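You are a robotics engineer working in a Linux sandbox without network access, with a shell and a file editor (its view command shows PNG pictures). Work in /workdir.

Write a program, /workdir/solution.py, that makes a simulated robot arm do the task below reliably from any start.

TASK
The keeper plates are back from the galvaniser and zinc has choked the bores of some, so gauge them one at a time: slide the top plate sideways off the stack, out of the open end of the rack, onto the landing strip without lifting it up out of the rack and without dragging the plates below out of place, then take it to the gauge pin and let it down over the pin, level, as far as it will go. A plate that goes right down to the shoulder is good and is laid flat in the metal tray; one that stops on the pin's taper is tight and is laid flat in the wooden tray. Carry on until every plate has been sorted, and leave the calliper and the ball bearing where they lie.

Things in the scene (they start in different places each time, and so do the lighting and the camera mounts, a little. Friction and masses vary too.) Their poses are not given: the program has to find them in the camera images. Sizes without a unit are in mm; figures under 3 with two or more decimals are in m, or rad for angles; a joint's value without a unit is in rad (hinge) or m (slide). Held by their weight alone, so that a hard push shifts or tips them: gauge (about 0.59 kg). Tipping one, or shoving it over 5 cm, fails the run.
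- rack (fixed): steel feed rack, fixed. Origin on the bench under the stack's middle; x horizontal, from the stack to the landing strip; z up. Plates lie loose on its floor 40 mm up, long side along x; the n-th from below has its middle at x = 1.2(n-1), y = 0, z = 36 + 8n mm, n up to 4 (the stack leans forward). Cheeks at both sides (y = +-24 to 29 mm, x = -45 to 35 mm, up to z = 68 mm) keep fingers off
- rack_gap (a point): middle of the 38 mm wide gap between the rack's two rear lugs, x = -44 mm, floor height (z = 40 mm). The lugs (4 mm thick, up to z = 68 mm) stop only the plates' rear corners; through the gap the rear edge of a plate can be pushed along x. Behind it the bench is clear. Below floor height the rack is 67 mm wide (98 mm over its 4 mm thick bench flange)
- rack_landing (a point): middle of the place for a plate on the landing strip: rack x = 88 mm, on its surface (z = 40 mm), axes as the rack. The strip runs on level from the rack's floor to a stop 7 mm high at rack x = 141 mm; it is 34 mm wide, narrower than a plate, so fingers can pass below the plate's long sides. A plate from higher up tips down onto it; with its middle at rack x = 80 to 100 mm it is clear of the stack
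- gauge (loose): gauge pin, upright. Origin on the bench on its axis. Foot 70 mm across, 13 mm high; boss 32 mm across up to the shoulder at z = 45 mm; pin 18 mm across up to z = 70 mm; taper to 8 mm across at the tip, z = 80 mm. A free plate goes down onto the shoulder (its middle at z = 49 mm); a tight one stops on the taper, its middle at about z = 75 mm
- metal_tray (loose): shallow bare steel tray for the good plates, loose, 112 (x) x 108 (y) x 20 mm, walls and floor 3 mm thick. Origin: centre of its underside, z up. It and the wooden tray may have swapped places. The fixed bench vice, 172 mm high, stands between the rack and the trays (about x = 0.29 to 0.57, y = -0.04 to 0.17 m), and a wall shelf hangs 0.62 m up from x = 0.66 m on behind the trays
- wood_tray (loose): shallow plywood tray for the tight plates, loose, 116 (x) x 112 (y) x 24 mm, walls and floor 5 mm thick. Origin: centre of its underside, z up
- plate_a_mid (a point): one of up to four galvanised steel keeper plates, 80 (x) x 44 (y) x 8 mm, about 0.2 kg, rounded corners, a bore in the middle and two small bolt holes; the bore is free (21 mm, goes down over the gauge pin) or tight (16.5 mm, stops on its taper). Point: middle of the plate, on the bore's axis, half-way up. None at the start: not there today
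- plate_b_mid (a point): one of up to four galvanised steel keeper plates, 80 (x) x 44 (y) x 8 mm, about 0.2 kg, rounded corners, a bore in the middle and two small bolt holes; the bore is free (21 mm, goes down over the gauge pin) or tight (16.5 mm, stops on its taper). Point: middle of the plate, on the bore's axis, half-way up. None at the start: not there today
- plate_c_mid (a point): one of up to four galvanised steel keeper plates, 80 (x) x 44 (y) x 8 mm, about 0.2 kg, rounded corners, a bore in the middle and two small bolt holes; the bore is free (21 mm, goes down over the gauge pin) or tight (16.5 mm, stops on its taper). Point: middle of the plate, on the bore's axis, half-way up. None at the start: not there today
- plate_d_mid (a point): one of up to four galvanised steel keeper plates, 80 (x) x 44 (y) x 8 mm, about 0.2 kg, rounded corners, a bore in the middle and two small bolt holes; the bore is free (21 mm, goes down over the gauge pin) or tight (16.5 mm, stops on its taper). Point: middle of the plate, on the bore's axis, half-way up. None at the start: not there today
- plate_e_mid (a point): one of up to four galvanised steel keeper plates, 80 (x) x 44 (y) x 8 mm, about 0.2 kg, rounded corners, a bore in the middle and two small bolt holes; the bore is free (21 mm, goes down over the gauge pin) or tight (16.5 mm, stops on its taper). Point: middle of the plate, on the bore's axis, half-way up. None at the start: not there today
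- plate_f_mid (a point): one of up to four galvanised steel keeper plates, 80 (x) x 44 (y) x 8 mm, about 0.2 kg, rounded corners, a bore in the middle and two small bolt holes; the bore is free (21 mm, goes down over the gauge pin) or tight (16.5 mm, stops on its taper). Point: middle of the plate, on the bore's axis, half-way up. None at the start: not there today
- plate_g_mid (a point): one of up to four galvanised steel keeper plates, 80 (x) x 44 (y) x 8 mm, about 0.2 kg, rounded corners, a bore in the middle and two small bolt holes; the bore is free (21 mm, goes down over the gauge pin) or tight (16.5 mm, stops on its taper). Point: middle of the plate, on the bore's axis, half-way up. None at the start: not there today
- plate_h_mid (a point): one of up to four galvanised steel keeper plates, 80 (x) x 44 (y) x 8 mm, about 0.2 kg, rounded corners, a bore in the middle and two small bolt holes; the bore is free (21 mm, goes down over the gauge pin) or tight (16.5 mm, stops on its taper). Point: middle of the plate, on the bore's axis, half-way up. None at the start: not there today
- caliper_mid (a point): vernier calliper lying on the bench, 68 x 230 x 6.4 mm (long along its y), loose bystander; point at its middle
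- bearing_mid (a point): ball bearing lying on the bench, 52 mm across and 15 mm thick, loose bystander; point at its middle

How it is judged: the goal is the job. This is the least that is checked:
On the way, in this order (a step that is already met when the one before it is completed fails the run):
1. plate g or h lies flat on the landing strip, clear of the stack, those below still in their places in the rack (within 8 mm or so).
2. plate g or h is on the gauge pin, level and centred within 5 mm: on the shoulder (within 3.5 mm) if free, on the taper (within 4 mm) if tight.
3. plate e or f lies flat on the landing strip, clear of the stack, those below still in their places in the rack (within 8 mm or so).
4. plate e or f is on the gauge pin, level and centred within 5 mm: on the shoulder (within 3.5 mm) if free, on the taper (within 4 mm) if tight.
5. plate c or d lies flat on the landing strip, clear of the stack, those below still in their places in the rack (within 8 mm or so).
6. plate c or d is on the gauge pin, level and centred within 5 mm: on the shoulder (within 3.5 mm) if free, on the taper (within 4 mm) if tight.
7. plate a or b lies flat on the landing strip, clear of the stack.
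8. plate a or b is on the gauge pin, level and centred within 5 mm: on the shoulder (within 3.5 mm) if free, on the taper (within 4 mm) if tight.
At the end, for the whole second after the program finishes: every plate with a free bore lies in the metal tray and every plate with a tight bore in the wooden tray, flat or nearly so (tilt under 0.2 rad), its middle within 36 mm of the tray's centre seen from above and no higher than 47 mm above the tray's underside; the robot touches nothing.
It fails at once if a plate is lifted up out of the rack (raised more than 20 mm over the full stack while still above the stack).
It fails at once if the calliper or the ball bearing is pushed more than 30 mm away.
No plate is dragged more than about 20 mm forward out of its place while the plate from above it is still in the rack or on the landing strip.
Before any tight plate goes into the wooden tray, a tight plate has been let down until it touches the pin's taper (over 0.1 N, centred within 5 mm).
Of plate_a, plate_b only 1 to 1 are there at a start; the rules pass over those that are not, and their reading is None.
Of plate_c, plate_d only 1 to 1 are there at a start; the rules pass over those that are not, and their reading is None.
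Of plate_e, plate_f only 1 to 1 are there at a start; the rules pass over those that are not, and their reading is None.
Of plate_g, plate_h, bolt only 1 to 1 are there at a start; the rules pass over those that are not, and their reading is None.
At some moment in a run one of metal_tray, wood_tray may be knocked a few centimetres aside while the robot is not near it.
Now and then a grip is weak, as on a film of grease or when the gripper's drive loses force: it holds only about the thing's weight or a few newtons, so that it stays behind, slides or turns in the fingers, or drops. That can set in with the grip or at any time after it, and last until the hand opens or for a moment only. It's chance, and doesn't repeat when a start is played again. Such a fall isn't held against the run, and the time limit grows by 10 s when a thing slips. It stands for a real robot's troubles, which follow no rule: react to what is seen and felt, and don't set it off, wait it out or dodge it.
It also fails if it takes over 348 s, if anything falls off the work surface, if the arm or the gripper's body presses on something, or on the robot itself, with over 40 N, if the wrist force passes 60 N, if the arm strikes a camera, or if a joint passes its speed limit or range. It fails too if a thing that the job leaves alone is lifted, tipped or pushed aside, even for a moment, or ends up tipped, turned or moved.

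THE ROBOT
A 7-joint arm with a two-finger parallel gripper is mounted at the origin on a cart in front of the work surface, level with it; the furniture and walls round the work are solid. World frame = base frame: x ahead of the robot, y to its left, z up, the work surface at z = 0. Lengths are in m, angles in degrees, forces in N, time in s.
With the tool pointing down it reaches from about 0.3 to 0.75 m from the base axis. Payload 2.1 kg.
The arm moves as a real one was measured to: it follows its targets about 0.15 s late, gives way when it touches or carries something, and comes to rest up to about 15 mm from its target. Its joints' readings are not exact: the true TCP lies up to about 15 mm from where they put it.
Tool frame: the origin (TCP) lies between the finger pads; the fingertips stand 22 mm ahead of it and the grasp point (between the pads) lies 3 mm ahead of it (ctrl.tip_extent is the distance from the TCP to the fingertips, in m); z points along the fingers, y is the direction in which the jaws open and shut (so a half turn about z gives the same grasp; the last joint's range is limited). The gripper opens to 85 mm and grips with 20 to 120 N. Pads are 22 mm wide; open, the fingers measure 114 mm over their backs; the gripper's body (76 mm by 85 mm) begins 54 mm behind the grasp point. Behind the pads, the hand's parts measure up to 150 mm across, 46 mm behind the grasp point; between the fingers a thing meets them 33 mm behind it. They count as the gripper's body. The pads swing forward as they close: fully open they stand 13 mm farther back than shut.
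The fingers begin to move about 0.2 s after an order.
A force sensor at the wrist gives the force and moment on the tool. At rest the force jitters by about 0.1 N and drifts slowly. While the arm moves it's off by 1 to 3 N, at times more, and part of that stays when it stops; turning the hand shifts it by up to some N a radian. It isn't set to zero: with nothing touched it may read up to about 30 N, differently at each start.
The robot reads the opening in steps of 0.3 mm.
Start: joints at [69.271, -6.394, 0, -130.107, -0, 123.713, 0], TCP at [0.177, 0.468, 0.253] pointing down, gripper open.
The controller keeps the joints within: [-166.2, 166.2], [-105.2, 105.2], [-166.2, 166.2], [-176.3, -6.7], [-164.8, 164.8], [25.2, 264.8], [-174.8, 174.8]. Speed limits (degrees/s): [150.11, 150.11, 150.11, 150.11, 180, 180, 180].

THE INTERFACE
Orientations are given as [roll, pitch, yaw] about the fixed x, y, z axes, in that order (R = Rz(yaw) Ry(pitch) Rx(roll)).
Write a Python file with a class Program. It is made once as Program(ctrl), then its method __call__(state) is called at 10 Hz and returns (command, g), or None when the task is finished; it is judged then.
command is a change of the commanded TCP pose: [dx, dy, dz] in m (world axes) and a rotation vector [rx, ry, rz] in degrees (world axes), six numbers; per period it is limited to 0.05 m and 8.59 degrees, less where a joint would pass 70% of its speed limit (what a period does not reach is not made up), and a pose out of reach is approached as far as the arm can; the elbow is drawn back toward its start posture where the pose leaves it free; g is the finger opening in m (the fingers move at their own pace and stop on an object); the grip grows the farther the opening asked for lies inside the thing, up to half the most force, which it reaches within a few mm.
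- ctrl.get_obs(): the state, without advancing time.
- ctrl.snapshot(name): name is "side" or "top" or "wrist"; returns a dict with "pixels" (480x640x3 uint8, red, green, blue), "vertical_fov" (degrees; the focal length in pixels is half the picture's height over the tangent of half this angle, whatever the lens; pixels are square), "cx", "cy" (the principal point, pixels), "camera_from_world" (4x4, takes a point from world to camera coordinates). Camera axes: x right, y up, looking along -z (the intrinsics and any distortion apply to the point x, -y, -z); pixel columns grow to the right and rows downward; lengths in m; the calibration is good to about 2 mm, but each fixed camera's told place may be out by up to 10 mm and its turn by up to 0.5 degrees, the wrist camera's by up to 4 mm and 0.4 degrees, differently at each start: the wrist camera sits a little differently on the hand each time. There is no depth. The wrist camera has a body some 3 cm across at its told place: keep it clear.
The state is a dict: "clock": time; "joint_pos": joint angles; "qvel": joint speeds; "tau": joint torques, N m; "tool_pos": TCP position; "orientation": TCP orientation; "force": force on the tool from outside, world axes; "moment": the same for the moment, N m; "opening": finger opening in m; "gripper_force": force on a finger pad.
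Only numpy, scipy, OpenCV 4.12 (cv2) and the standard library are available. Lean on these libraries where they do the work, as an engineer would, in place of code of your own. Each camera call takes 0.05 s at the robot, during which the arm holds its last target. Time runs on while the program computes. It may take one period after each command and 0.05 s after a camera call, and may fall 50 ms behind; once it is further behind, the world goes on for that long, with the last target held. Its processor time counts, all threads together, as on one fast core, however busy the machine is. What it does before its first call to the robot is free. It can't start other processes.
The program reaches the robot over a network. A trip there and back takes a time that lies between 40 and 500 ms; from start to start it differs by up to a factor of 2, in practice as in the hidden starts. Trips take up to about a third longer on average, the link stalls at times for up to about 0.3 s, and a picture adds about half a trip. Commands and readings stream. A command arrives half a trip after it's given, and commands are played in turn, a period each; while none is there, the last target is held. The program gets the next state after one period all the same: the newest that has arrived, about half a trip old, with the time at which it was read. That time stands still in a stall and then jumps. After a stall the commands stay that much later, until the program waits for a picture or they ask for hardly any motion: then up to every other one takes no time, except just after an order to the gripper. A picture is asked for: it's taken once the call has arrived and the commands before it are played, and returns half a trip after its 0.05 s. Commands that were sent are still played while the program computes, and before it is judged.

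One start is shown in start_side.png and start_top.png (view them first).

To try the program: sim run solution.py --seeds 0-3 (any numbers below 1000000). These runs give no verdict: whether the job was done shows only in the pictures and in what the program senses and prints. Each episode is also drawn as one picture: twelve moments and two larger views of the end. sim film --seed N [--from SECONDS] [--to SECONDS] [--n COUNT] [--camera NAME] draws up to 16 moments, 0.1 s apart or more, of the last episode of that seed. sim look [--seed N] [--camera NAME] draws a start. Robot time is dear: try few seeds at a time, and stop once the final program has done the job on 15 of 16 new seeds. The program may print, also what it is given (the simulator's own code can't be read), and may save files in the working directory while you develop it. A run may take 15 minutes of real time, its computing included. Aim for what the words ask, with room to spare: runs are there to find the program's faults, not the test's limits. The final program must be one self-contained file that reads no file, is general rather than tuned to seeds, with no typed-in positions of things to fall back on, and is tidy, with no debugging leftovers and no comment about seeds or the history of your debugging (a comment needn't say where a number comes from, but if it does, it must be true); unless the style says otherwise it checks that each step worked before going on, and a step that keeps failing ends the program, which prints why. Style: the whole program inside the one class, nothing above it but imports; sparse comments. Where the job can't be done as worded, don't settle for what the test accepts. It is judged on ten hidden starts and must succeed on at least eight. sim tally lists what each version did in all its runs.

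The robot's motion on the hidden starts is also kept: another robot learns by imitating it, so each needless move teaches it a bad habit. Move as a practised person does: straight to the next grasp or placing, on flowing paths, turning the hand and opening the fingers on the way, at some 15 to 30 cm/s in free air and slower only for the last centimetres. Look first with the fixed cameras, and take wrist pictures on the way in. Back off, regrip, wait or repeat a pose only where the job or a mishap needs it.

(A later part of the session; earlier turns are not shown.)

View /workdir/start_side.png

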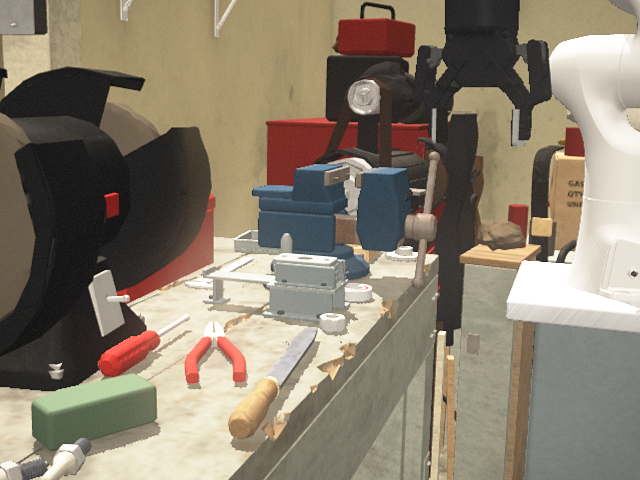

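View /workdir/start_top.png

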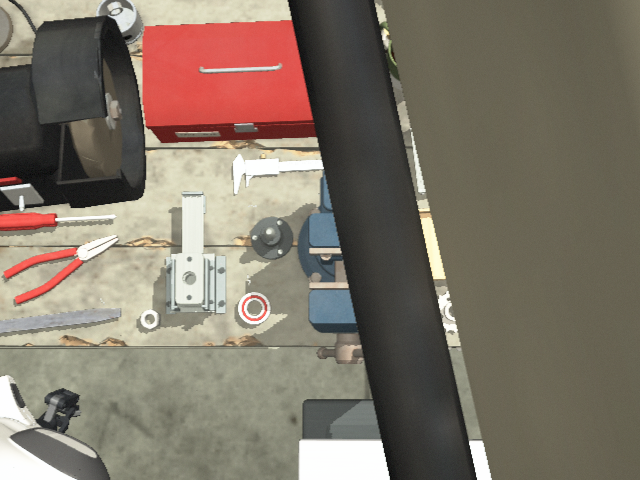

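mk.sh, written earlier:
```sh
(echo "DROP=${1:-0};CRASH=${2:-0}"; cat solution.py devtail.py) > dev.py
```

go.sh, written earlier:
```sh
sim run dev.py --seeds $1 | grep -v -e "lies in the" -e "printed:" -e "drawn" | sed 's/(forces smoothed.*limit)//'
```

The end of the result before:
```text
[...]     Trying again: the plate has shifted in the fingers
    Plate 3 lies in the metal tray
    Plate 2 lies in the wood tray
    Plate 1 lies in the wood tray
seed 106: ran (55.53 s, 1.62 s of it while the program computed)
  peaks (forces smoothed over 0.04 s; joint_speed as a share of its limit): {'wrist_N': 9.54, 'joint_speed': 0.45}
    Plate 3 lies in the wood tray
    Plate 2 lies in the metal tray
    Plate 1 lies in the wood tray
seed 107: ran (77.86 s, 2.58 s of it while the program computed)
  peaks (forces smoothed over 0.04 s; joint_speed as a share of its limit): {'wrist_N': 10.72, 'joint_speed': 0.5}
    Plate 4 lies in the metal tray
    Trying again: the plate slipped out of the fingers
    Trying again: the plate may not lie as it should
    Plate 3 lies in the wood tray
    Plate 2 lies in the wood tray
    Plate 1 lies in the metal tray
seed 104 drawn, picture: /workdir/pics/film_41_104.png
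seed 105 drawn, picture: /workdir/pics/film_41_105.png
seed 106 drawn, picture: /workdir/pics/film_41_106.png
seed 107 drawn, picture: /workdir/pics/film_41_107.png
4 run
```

```bash
cd /workdir && cat > tail.py <<'EOF'
import sys,cv2,glob,os,numpy as np
out=[]
for s in sys.argv[1:]:
    f=max(glob.glob('pics/film_*_%s.png'%s),key=os.path.getmtime);im=cv2.imread(f)[675:].copy()
    cv2.putText(im,s,(480,40),0,1.2,(0,255,255),3);out.append(cv2.resize(im,None,fx=.8,fy=.8,interpolation=cv2.INTER_AREA))
while len(out)%2: out.append(out[0]*0)
cv2.imwrite('m.png',np.vstack([np.hstack(out[i:i+2]) for i in range(0,len(out),2)]))
EOF
python3 tail.py 104 105 106 107 100 103; sim film --seed 107 --from 26 --to 44 --n 16 --camera wrist
```

View /workdir/m.png

```text
picture: /workdir/pics/part_3_107.png
```

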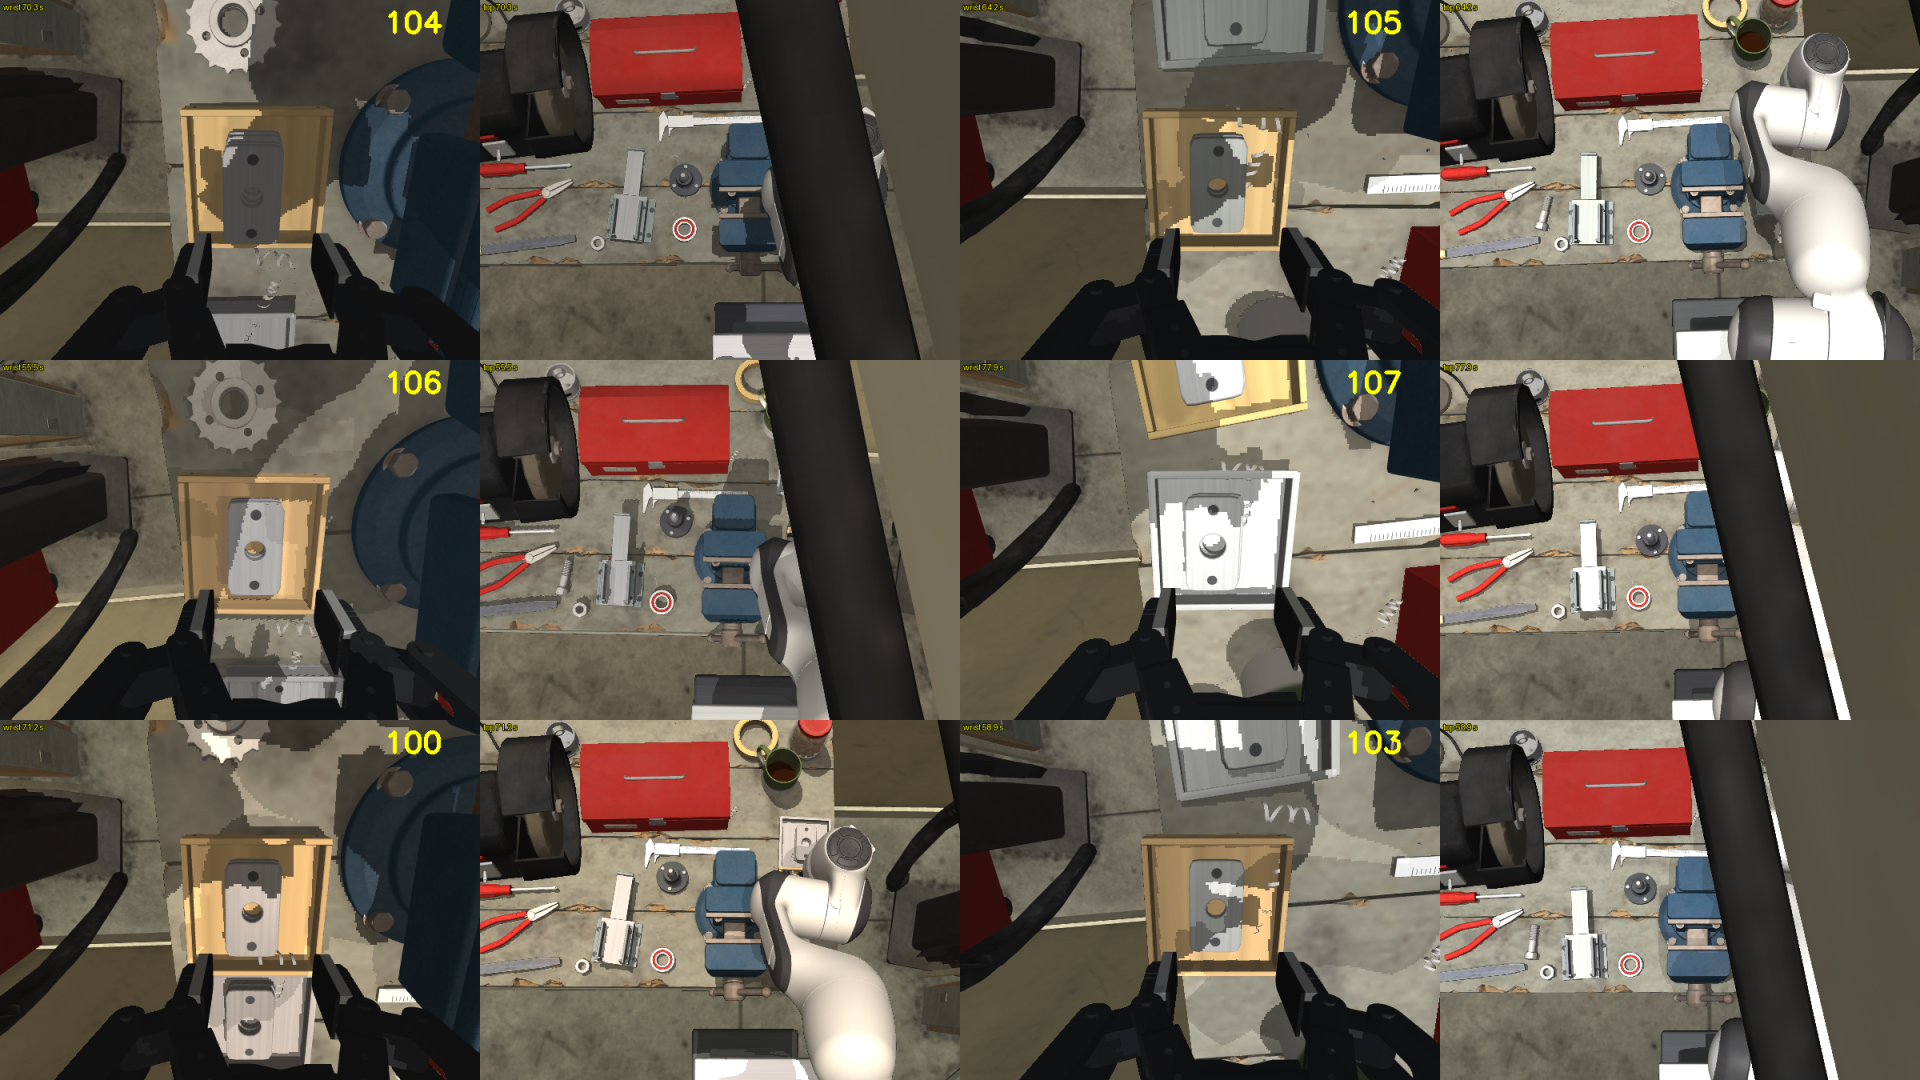

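View /workdir/pics/part_3_107.png

```bash
cd /workdir && sim run solution.py --seeds 108-111 | grep -v -e printed -e drawn; python3 tail.py 108 109 110 111
```

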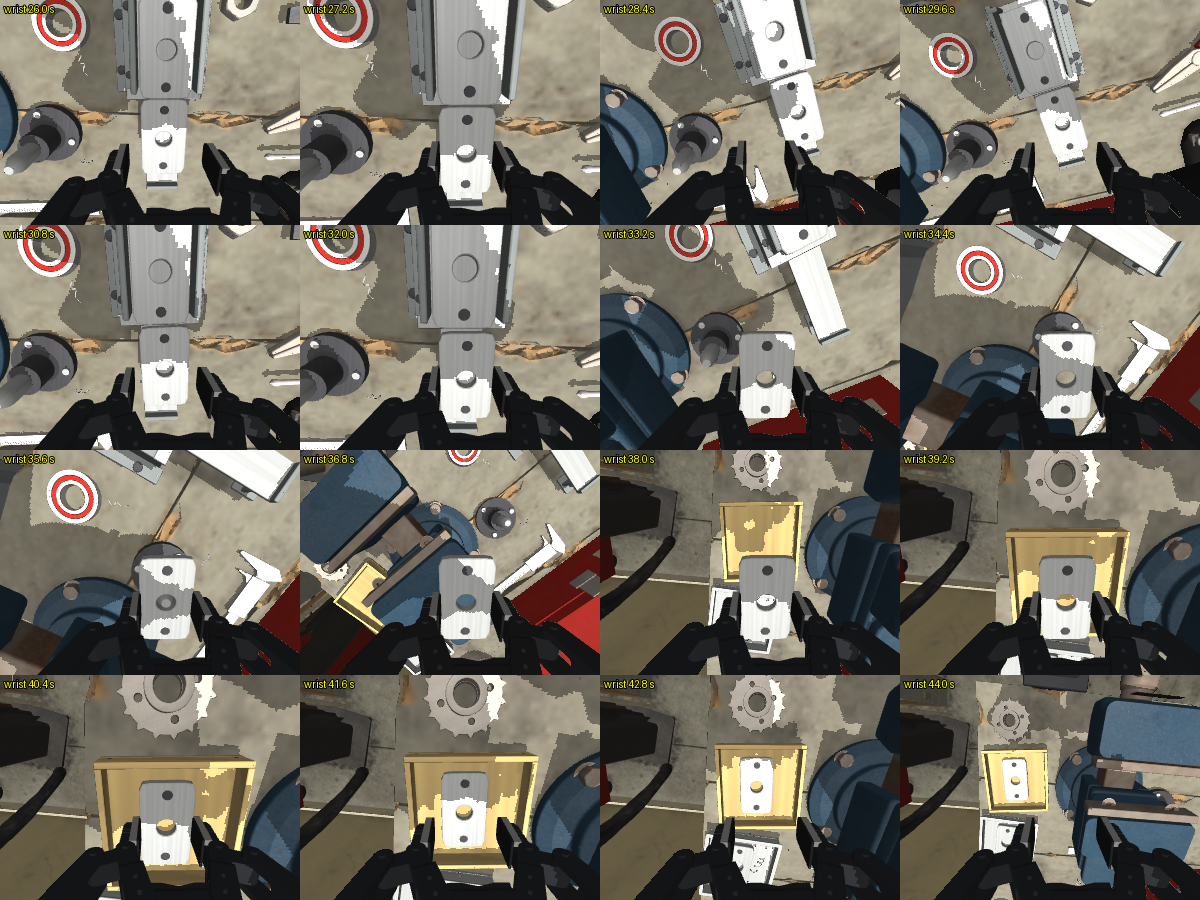

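```text
seed 108: ran (68.88 s, 1.5 s of it while the program computed)
  peaks (forces smoothed over 0.04 s; joint_speed as a share of its limit): {'wrist_N': 11.72, 'joint_speed': 0.46}
    Plate 4 lies in the metal tray
    Plate 3 lies in the wood tray
    Plate 2 lies in the wood tray
    Plate 1 lies in the wood tray
seed 109: ran (60.03 s, 1.47 s of it while the program computed)
  peaks (forces smoothed over 0.04 s; joint_speed as a share of its limit): {'wrist_N': 6.83, 'joint_speed': 0.41}
    Plate 3 lies in the metal tray
    Plate 2 lies in the metal tray
    Plate 1 lies in the metal tray
seed 110: ran (55.98 s, 1.46 s of it while the program computed)
  peaks (forces smoothed over 0.04 s; joint_speed as a share of its limit): {'wrist_N': 12.93, 'joint_speed': 0.49}
    Plate 3 lies in the metal tray
    Plate 2 lies in the metal tray
    Plate 1 lies in the wood tray
seed 111: ran (57.52 s, 1.6 s of it while the program computed)
  peaks (forces smoothed over 0.04 s; joint_speed as a share of its limit): {'wrist_N': 13.52, 'joint_speed': 0.46}
    Plate 3 lies in the metal tray
    Plate 2 lies in the wood tray
    Plate 1 lies in the metal tray
4 run
```

View /workdir/m.png

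```bash
cd /workdir && sim run solution.py --seeds 112-115 | grep -v -e printed -e drawn
```

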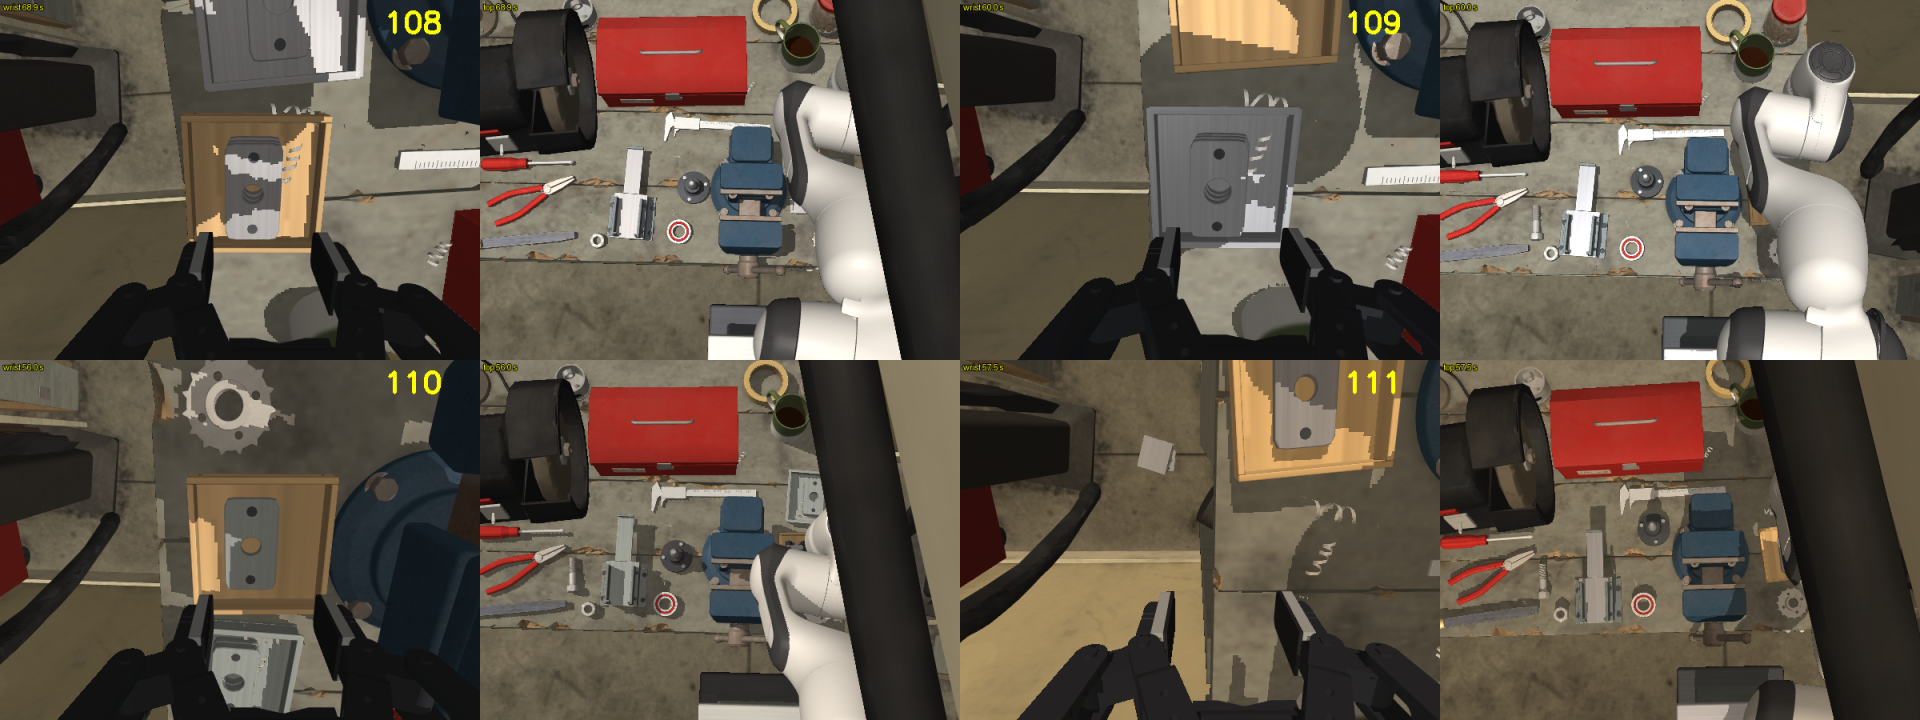

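```text
seed 112: ran (55.06 s, 1.3 s of it while the program computed)
  peaks (forces smoothed over 0.04 s; joint_speed as a share of its limit): {'wrist_N': 14.24, 'joint_speed': 0.47}
    Plate 3 lies in the metal tray
    Plate 2 lies in the metal tray
    Plate 1 lies in the wood tray
seed 113: ran (18.24 s, 0.73 s of it while the program computed)
  peaks (forces smoothed over 0.04 s; joint_speed as a share of its limit): {'wrist_N': 4.18, 'joint_speed': 0.21}
    Pushing again: no plate lies flat on the landing strip
    Pushing again: no plate lies flat on the landing strip
    Pushing again: no plate lies flat on the landing strip
    Stopped: the top plate does not come off the stack
seed 114: ran (57.03 s, 1.85 s of it while the program computed)
  peaks (forces smoothed over 0.04 s; joint_speed as a share of its limit): {'wrist_N': 7.04, 'joint_speed': 0.45}
    Plate 3 lies in the metal tray
    Trying again: the plate may not lie as it should
    Plate 2 lies in the wood tray
    Plate 1 lies in the wood tray
seed 115: ran (70.06 s, 2.26 s of it while the program computed)
  peaks (forces smoothed over 0.04 s; joint_speed as a share of its limit): {'wrist_N': 13.33, 'joint_speed': 0.49}
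    Plate 3 lies in the wood tray
    Trying again: the plate slipped out of the fingers
    Plate 2 lies in the metal tray
    Trying again: the plate slipped out of the fingers
    Plate 1 lies in the metal tray
4 run
```

```bash
cd /workdir && sim film --seed 111 --from 50 --to 57.5 --n 16 --camera wrist; sim film --seed 113 --from 2 --to 14 --n 16 --camera wrist
```

```text
picture: /workdir/pics/part_4_111.png
picture: /workdir/pics/part_5_113.png
```

View /workdir/pics/part_4_111.png

View /workdir/pics/part_5_113.png

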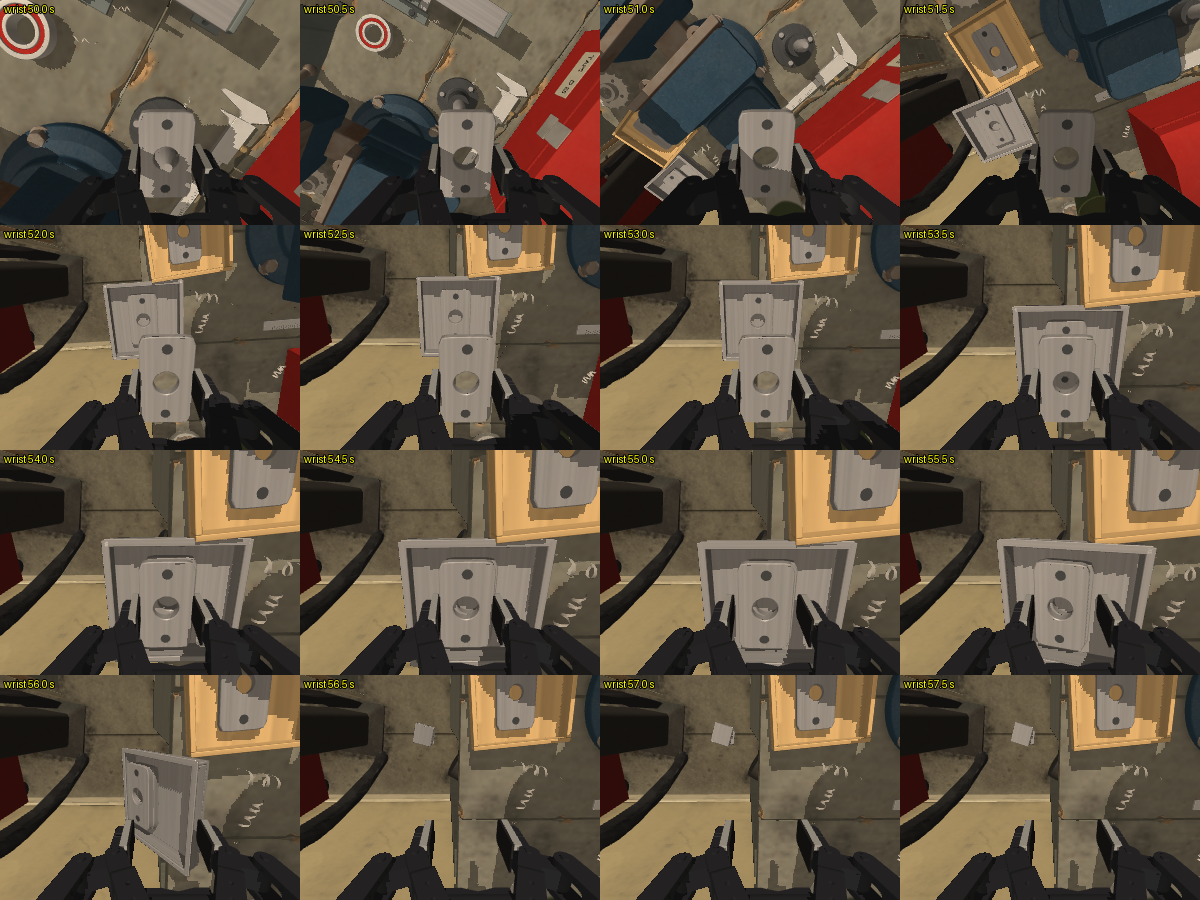

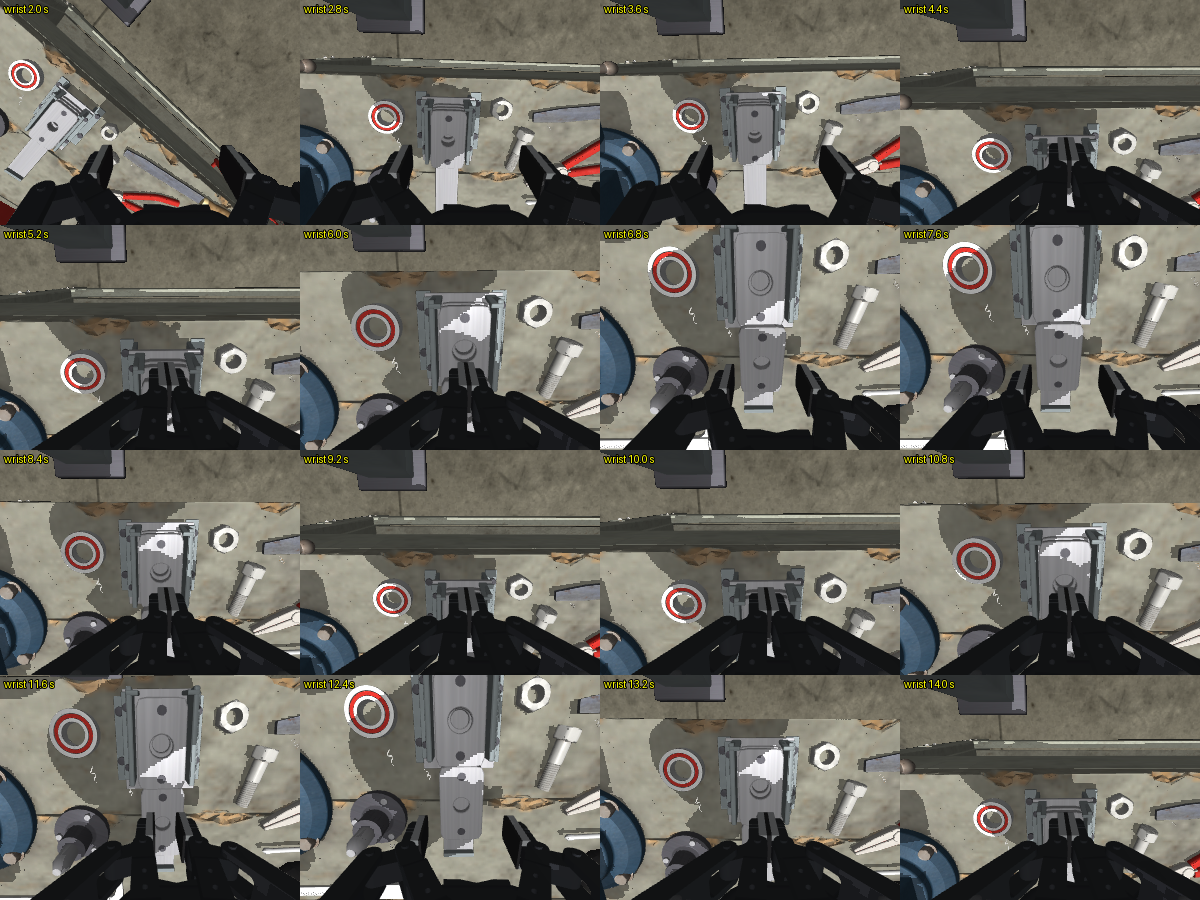

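```bash
cd /workdir && sh mk.sh && sh go.sh 111,113,114
```

```text
seed 111: ran (57.86 s, 1.52 s of it while the program computed)
  peaks : {'wrist_N': 13.52, 'joint_speed': 0.46}
      3.0 key 148655 n 3 [ 3.  -3.2 12.1 -5.9] [183, 115] [] gauge [517.5 195.7]
     19.9 push y 0.1..1.3 z -4.8..-4.1 land [84.5 -1.1] top dx 0.9 |T 49.2 (-1.0 1.0) 5N h[48, 70] dh[-0.  -0.1] spot[0. 0.] |T 8.5 (1.0 -0.9) 6N h[69, 68] metal
     37.0 push y 0.5..1.4 z -4.4..-4.2 land [83.6 -2.6] top dx 0.7 |T 74.9 (-1.8 1.1) 7N h[52, 71] dh[ 0.2 -0.7] spot[0. 0.] |T 9.7 (1.5 -1.2) 7N h[69, 75] wood
     54.9 push y 0.1..1.1 z -4.5..-4.2 land [91.4 -2.4] |T 49.4 (-0.8 0.6) 5N h[92, 70] dh[ 0.6 -1.1] spot[-1.5 -3.4] |T 15.1 (1.4 -0.8) 5N h[62, 50] metal
seed 113: ran (54.74 s, 1.38 s of it while the program computed)
  peaks : {'wrist_N': 10.47, 'joint_speed': 0.44}
      4.0 key 117005 n 3 [ 3.8 -2.8 26.5  2.3] [208, 153] ['metal', 'wood'] gauge [487.4 220.8]
     18.2 push y -0.4..1.9 z -5.0..-4.5 land [84.1 -2.5] top dx 0.3 |T 73.8 (-1.0 0.4) 6N h[66, 71] dh[0.5 0.5] spot[0. 0.] |T 10.4 (0.9 -0.8) 6N h[73, 67] wood
     35.5 push y 0.3..1.2 z -4.5..-4.3 land [82.2 -2.5] top dx -0.5 |T 48.5 (0.5 -0.2) 5N h[74, 69] dh[0.6 0.6] spot[0. 0.] |T 8.4 (2.1 -1.1) 8N h[72, 75] metal
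     51.8 push y -0.2..1.1 z -4.5..-4.3 land [92.9 -2.9] |T 73.9 (-1.0 0.6) 6N h[94, 70] dh[0.7 0.8] spot[ 0.9 -0.3] |T 18.4 (1.0 -0.7) 4N h[69, 50] wood
seed 114: ran (55.34 s, 1.26 s of it while the program computed)
  peaks : {'wrist_N': 12.06, 'joint_speed': 0.45}
      3.1 key 118125 n 3 [ 2.5 -2.9 12.8 -7.3] [172, 117] ['metal', 'wood'] gauge [502.2 208.4]
     18.2 push y 0.2..1.0 z -4.9..-4.5 land [83.6 -1.2] top dx 0.2 |T 48.3 (-0.8 0.8) 9N h[78, 68] dh[0.9 1. ] spot[0. 0.] |T 7.5 (1.5 -1.3) 11N h[75, 63] metal
     35.3 push y 0.0..1.0 z -4.4..-4.2 land [83.  -1.6] top dx 0.5 |T 73.8 (-1.4 1.3) 7N h[75, 69] dh[0.9 0.9] spot[0. 0.] |T 10.4 (0.9 -0.9) 4N h[79, 71] wood
     52.2 push y -0.8..1.1 z -4.5..-4.4 land [91.6 -3.3] |T 73.9 (-1.5 1.3) 8N h[89, 65] dh[0.9 0.8] spot[-0.8 -3. ] |T 18.5 (0.9 -0.8) 5N h[73, 50] wood
3 run
```

```bash
cd /workdir && python3 - <<'EOF'
import pickle,glob,numpy as np
np.set_printoptions(precision=3,suppress=True,linewidth=200)
for f in sorted(glob.glob('log/r_*.pkl')):
    L,P=pickle.load(open(f,'rb'))
    print(f,len(P))
    for i,p in enumerate(P):
        if p['name']=='wrist' and p['st']['tool_pos'][1]>.2 and i>2 and p['fits'] and len(p['fits'][0][2])==6:
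            u,h,x=p['fits'][0]
            print('   ',i,x,h[:40].reshape(2,20).mean(1),h.mean().round(2))
L,P=pickle.load(open('log/r_148655.pkl','rb'))
for i,p in enumerate(P):
    if p['name']=='wrist' and p['st']['tool_pos'][1]<.1:
        print('   ',i,np.array(p['st']['tool_pos']),[(x[2][[0,1,2,5]].round(3).tolist(),round(x[1].mean(),2)) for x in p['fits'] if len(x[1])>140 and len(x[2])==6])
EOF
python3 show.py 117005 2 3 5; cp m.png m2.png; python3 show.py 148655 4 5 7 9 10 11
```

View /workdir/m2.png

View /workdir/m.png

```text
log/r_112245.pkl 13
    3 [ 0.473  0.321  0.044 -0.002  0.006 -0.024] [1. 1.] 0.99
    5 [ 0.46   0.32   0.044 -0.002  0.003 -0.021] [1. 1.] 0.94
    7 [ 0.457  0.32   0.044 -0.002  0.003 -0.028] [1. 1.] 0.92
    9 [ 0.462  0.319  0.044 -0.002  0.003 -0.019] [1. 1.] 0.91
log/r_113454.pkl 17
    3 [ 0.486  0.315  0.044 -0.002 -0.002 -0.125] [0.95 0.9 ] 0.87
    4 [-0.    -0.    -0.016 -0.    -0.002 -0.001] [1. 1.] 0.71
    7 [ 0.478  0.315  0.044 -0.002 -0.001 -0.122] [1.  0.9] 0.92
    11 [ 0.476  0.316  0.044 -0.002 -0.001 -0.131] [1.   0.95] 0.91
    13 [ 0.486  0.313  0.044 -0.001 -0.002 -0.126] [0.9  0.75] 0.82
log/r_117005.pkl 12
    4 [ 0.456  0.317  0.044  0.001 -0.004  0.003] [0.9 1. ] 0.91
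    6 [ 0.454  0.317  0.044  0.001 -0.003 -0.003] [0.95 1.  ] 0.91
    8 [ 0.464  0.316  0.044  0.001 -0.004  0.   ] [1. 1.] 0.95
log/r_118125.pkl 11
    3 [ 0.476  0.317  0.044  0.    -0.001  0.027] [0.9 1. ] 0.92
    5 [ 0.476  0.316  0.044 -0.001 -0.003  0.027] [0.9 1. ] 0.92
    7 [ 0.484  0.315  0.044 -0.    -0.003  0.035] [1. 1.] 0.9
log/r_124889.pkl 14
    3 [ 0.465  0.319  0.044  0.    -0.     0.015] [1. 1.] 0.81
    6 [ 0.465  0.319  0.044 -0.    -0.002  0.026] [1. 1.] 0.87
    8 [ 0.463  0.317  0.044  0.    -0.     0.014] [1. 1.] 0.86
    10 [ 0.473  0.316  0.044  0.    -0.001  0.024] [1. 1.] 0.88
log/r_142731.pkl 14
    3 [ 0.475  0.32   0.044 -0.001 -0.005 -0.13 ] [1. 1.] 0.9
    6 [ 0.467  0.32   0.044 -0.001 -0.004 -0.13 ] [1. 1.] 0.96
    8 [ 0.465  0.321  0.044 -0.001 -0.004 -0.139] [1. 1.] 0.96
    10 [ 0.475  0.319  0.044 -0.001 -0.005 -0.138] [1. 1.] 0.9
log/r_148655.pkl 12
    3 [ 0.457  0.317  0.043 -0.002 -0.     0.027] [0.9 1. ] 0.94
    6 [ 0.456  0.315  0.044 -0.002  0.     0.039] [1. 1.] 0.92
    8 [ 0.464  0.315  0.043 -0.002 -0.     0.032] [1. 1.] 0.92
log/r_151011.pkl 15
    4 [ 0.464  0.317  0.045 -0.001  0.    -0.132] [1. 1.] 0.94
    7 [ 0.463  0.317  0.044 -0.001  0.    -0.134] [1. 1.] 0.91
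    9 [ 0.472  0.315  0.044 -0.001 -0.001 -0.126] [1. 1.] 0.9
    10 [ 0.475  0.318  0.044  0.    -0.     3.018] [1.  0.9] 0.95
    11 [ 0.    -0.    -0.016 -0.     0.002 -0.001] [0.95 1.  ] 0.78
log/r_166097.pkl 12
    3 [ 0.456  0.316  0.043 -0.001 -0.    -0.054] [1. 1.] 0.91
    6 [ 0.456  0.317  0.043 -0.001  0.    -0.064] [1. 1.] 0.91
    8 [ 0.464  0.317  0.043 -0.001  0.002 -0.055] [0.9 1. ] 0.86
    4 [0.542 0.029 0.222] [([0.584, -0.162, -0.006, 0.013], np.float64(0.74)), ([0.46, -0.094, 0.003, 0.103], np.float64(0.85))]
    5 [ 0.608 -0.165  0.167] [([0.576, -0.156, -0.0, 0.007], np.float64(0.68))]
    7 [ 0.483 -0.095  0.165] [([0.457, -0.092, 0.0, 0.104], np.float64(0.75))]
    9 [ 0.6   -0.159  0.167] [([0.577, -0.156, -0.0, 0.01], np.float64(0.63))]
    11 [ 0.578 -0.16   0.127] []
```

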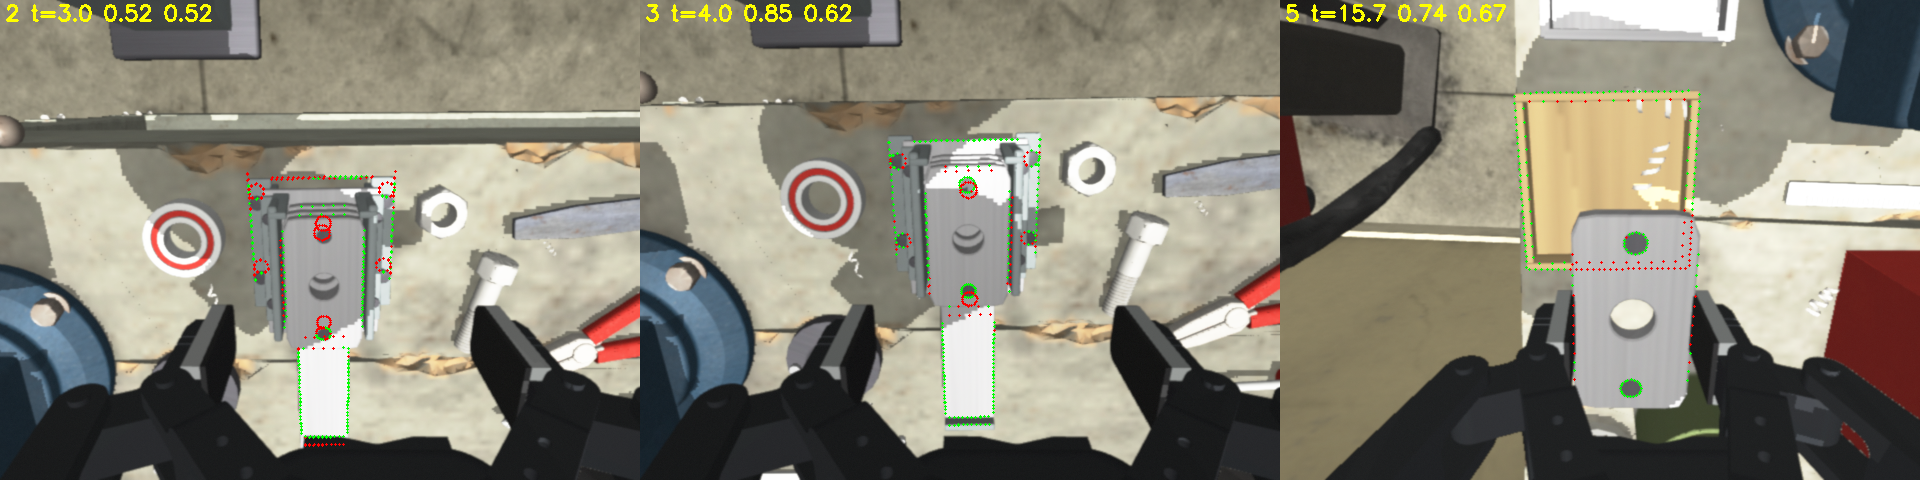

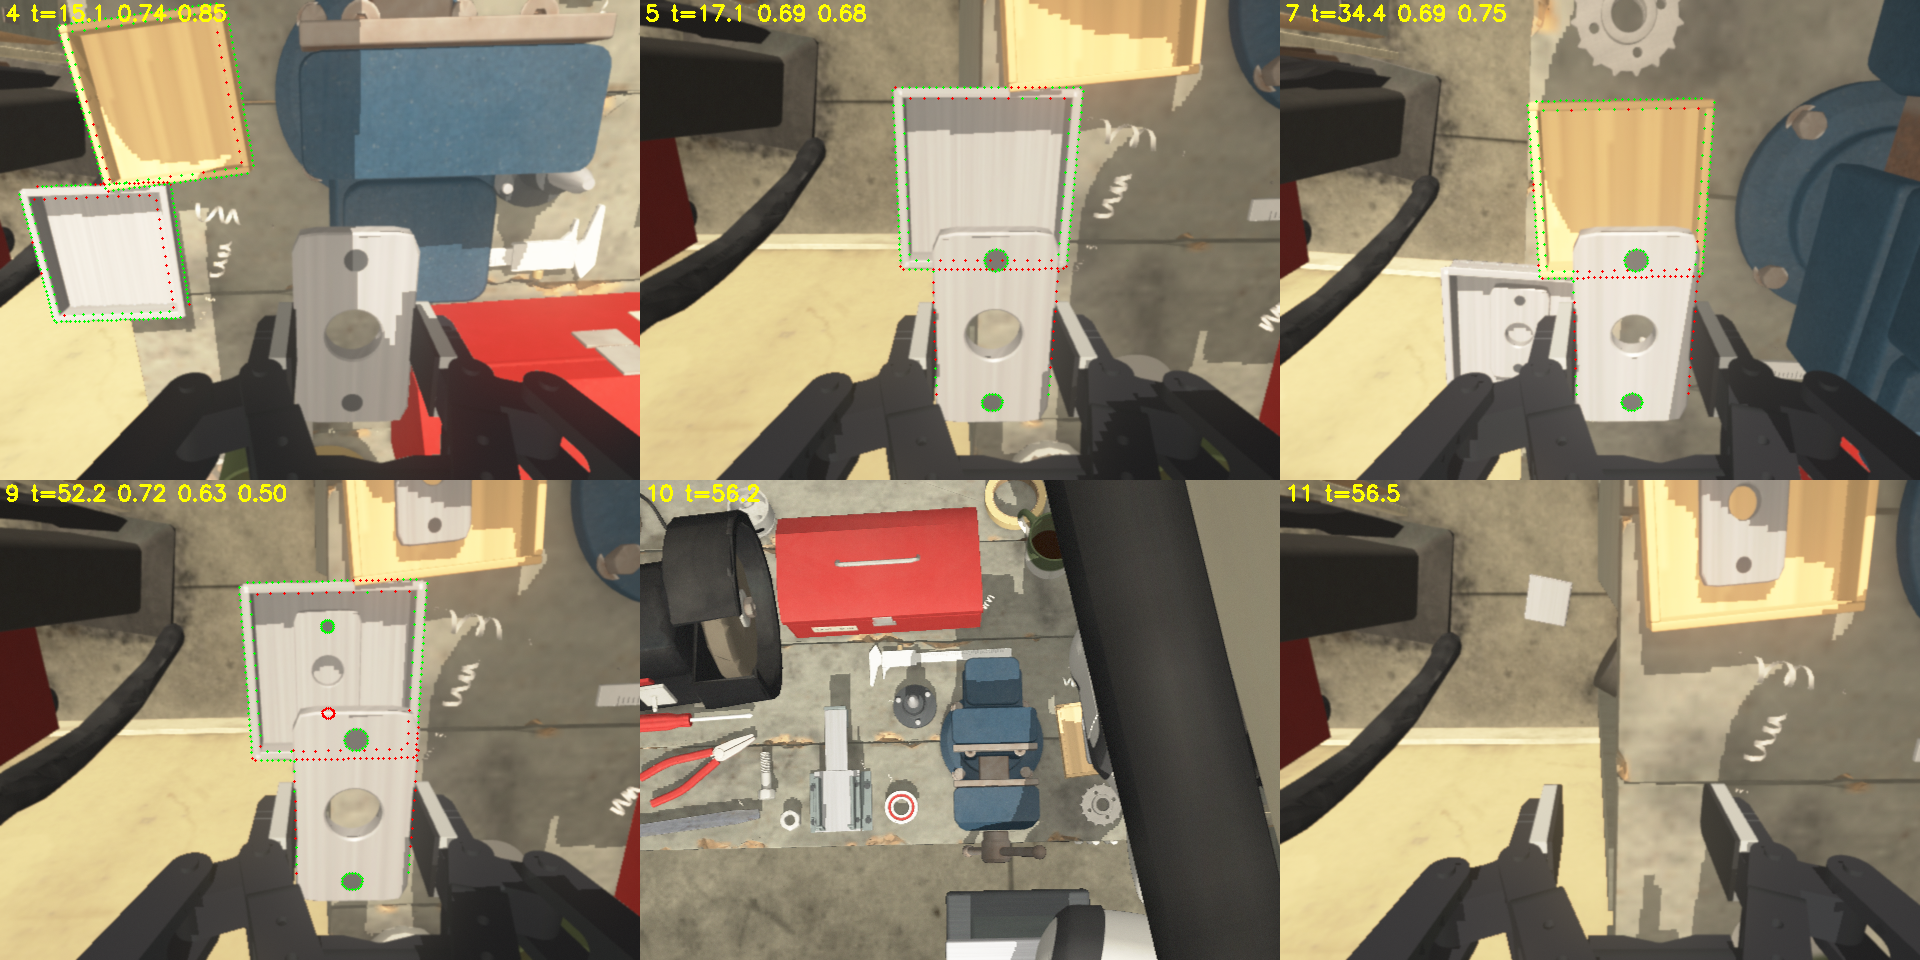

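```bash
cd /workdir && cat > off.py <<'EOF'
import pickle,glob,numpy as np,time
from solution import Program
np.set_printoptions(precision=1,suppress=True,linewidth=200)
class C:
    def snapshot(s,n): return s.p['shot']
    def get_obs(s): return s.p['st']
for f in sorted(glob.glob('log/r_*.pkl')):
    L,P=pickle.load(open(f,'rb'));c=C();s=Program(c)
    c.p=P[0];view=s.look('top');outline=s.stack_outline(4)
    rack = s.search(view, outline, s.NEAR_SIDE, .15, np.radians(np.arange(-28, 29, 4)), .0015)
    rack = s.search(view, outline, rack, .01, np.radians([-2, 0, 2]), .0015)
    c.p=P[1];s.calibrate_mount(s.look('wrist'))
    c.p=P[2];view=s.look('wrist');print(f)
    for name,o in (('s4',outline),('s3',s.stack_outline(3)),('rack',s.rack_outline())):
        g=s.search(view,o,rack,.03,np.radians([-3,0,3]),.001)
        r=[]
        for dx in (-.004,0,.004):
            s.calib[13:]=s.beside(g,dx)[[0,1,5]]
            t=time.process_time()
            for n in (3,4):
                ft=s.fit_rack(view,s.stack_outline(n),(8,5,3,2));r.append('%d:%.2f/%.2f j%4.0f'%(n,ft.hits.mean(),s.holes_seen(ft).min(),ft.x[5]*1e3))
        print('  %4s'%name,(g-rack)[:2]*1e3,' | '.join(r),'%.2f'%(time.process_time()-t))
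EOF
python3 off.py
```

```text
log/r_112245.pkl
    s4 [13.  6.] 3:0.24/0.00 j   9 | 4:0.68/0.85 j  -2 | 3:0.48/0.00 j  -4 | 4:0.69/0.90 j  -2 | 3:0.30/0.00 j   5 | 4:0.69/0.90 j  -2 0.02
    s3 [13.  6.] 3:0.24/0.00 j   9 | 4:0.68/0.85 j  -2 | 3:0.48/0.00 j  -4 | 4:0.69/0.90 j  -2 | 3:0.30/0.00 j   5 | 4:0.69/0.90 j  -2 0.02
  rack [14.  6.] 3:0.47/0.00 j  -4 | 4:0.69/0.90 j  -2 | 3:0.47/0.00 j  -4 | 4:0.69/0.90 j  -2 | 3:0.30/0.00 j   5 | 4:0.69/0.90 j  -2 0.03
log/r_113454.pkl
    s4 [  1. -14.] 3:0.41/0.00 j   8 | 4:0.73/0.95 j  -3 | 3:0.50/0.00 j  -5 | 4:0.73/0.95 j  -3 | 3:0.44/0.00 j  12 | 4:0.73/0.95 j  -3 0.02
    s3 [  1. -14.] 3:0.41/0.00 j   8 | 4:0.73/0.95 j  -3 | 3:0.50/0.00 j  -5 | 4:0.73/0.95 j  -3 | 3:0.44/0.00 j  12 | 4:0.73/0.95 j  -3 0.03
  rack [  1. -14.] 3:0.41/0.00 j   8 | 4:0.73/0.95 j  -3 | 3:0.50/0.00 j  -5 | 4:0.73/0.95 j  -3 | 3:0.44/0.00 j  12 | 4:0.73/0.95 j  -3 0.02
log/r_117005.pkl
    s4 [-6. -7.] 3:0.48/0.00 j   8 | 4:0.48/0.00 j   6 | 3:0.52/0.00 j  11 | 4:0.52/0.00 j  15 | 3:0.80/0.95 j   2 | 4:0.58/0.00 j  -7 0.03
    s3 [ 0. -7.] 3:0.80/0.95 j   2 | 4:0.57/0.90 j   4 | 3:0.79/0.95 j   2 | 4:0.58/0.00 j  -7 | 3:0.79/0.95 j   2 | 4:0.58/0.00 j  -7 0.03
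  rack [-1. -6.] 3:0.52/0.00 j  12 | 4:0.57/0.90 j   4 | 3:0.79/0.95 j   2 | 4:0.58/0.00 j  -6 | 3:0.79/0.95 j   2 | 4:0.58/0.00 j   3 0.02
log/r_118125.pkl
    s4 [20.  6.] 3:0.33/0.00 j  13 | 4:0.50/0.90 j  14 | 3:0.70/1.00 j  -7 | 4:0.48/0.00 j  -8 | 3:0.70/1.00 j  -7 | 4:0.47/0.00 j  -8 0.02
    s3 [25.  7.] 3:0.70/1.00 j  -7 | 4:0.48/0.00 j  -8 | 3:0.70/1.00 j  -7 | 4:0.47/0.00 j  -8 | 3:0.71/1.00 j  -7 | 4:0.33/0.00 j  -4 0.03
  rack [23.  7.] 3:0.70/1.00 j  -7 | 4:0.48/0.00 j  -8 | 3:0.70/1.00 j  -7 | 4:0.46/0.00 j  -7 | 3:0.70/1.00 j  -7 | 4:0.47/0.00 j  -8 0.03
log/r_124889.pkl
    s4 [10. -2.] 3:0.60/0.00 j  -8 | 4:0.80/0.95 j   1 | 3:0.60/0.00 j  -8 | 4:0.80/0.95 j   1 | 3:0.41/0.00 j   6 | 4:0.80/0.95 j   1 0.03
    s3 [ 4. -3.] 3:0.43/0.00 j   3 | 4:0.50/0.00 j   8 | 3:0.43/0.00 j   5 | 4:0.50/0.00 j   9 | 3:0.60/0.00 j  -8 | 4:0.80/0.95 j   1 0.02
  rack [10. -3.] 3:0.43/0.00 j   5 | 4:0.80/0.95 j   1 | 3:0.60/0.00 j  -7 | 4:0.80/0.95 j   1 | 3:0.48/0.00 j   1 | 4:0.80/0.95 j   1 0.03
log/r_142731.pkl
    s4 [  4. -16.] 3:0.53/0.00 j  -9 | 4:0.74/1.00 j   3 | 3:0.52/0.00 j  -9 | 4:0.74/1.00 j   2 | 3:0.45/0.00 j  15 | 4:0.74/1.00 j   2 0.03
    s3 [  4. -13.] 3:0.53/0.00 j  -9 | 4:0.74/1.00 j   2 | 3:0.52/0.00 j  -9 | 4:0.74/1.00 j   2 | 3:0.46/0.00 j  13 | 4:0.74/1.00 j   2 0.02
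  rack [  4. -14.] 3:0.52/0.00 j  -9 | 4:0.74/1.00 j   2 | 3:0.52/0.00 j  -9 | 4:0.74/1.00 j   2 | 3:0.39/0.00 j  13 | 4:0.74/1.00 j   2 0.02
log/r_148655.pkl
    s4 [7. 6.] 3:0.72/1.00 j  -6 | 4:0.49/0.30 j  -5 | 3:0.74/1.00 j  -6 | 4:0.47/0.00 j -10 | 3:0.74/1.00 j  -6 | 4:0.53/0.00 j  -3 0.02
    s3 [8. 6.] 3:0.74/1.00 j  -6 | 4:0.50/0.50 j  -5 | 3:0.75/1.00 j  -6 | 4:0.47/0.00 j -11 | 3:0.74/1.00 j  -5 | 4:0.52/0.00 j  -3 0.02
  rack [8. 6.] 3:0.74/1.00 j  -6 | 4:0.50/0.50 j  -5 | 3:0.75/1.00 j  -6 | 4:0.47/0.00 j -11 | 3:0.74/1.00 j  -5 | 4:0.52/0.00 j  -3 0.02
log/r_151011.pkl
    s4 [ 2. -9.] 3:0.38/0.00 j  -0 | 4:0.50/0.90 j   1 | 3:0.45/0.00 j  -9 | 4:0.50/0.90 j   1 | 3:0.72/0.80 j  -2 | 4:0.52/0.00 j   0 0.03
    s3 [ 8. -9.] 3:0.72/0.80 j  -2 | 4:0.42/0.00 j -16 | 3:0.72/0.80 j  -2 | 4:0.52/0.00 j   0 | 3:0.72/0.80 j  -2 | 4:0.52/0.00 j  -1 0.02
  rack [ 7. -9.] 3:0.72/0.80 j  -2 | 4:0.50/0.90 j   1 | 3:0.72/0.80 j  -2 | 4:0.52/0.00 j   0 | 3:0.72/0.80 j  -2 | 4:0.52/0.00 j   0 0.03
log/r_166097.pkl
    s4 [ -1. -10.] 3:0.71/1.00 j  -3 | 4:0.52/0.95 j  -2 | 3:0.70/1.00 j  -2 | 4:0.49/0.00 j  -1 | 3:0.70/1.00 j  -2 | 4:0.50/0.00 j  -1 0.02
    s3 [  0. -10.] 3:0.70/1.00 j  -2 | 4:0.53/0.95 j  -1 | 3:0.70/1.00 j  -2 | 4:0.49/0.00 j  -1 | 3:0.70/1.00 j  -2 | 4:0.49/0.00 j  -1 0.02
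  rack [  0. -10.] 3:0.70/1.00 j  -2 | 4:0.53/0.95 j  -1 | 3:0.70/1.00 j  -2 | 4:0.49/0.00 j  -1 | 3:0.70/1.00 j  -2 | 4:0.49/0.00 j  -1 0.02
```

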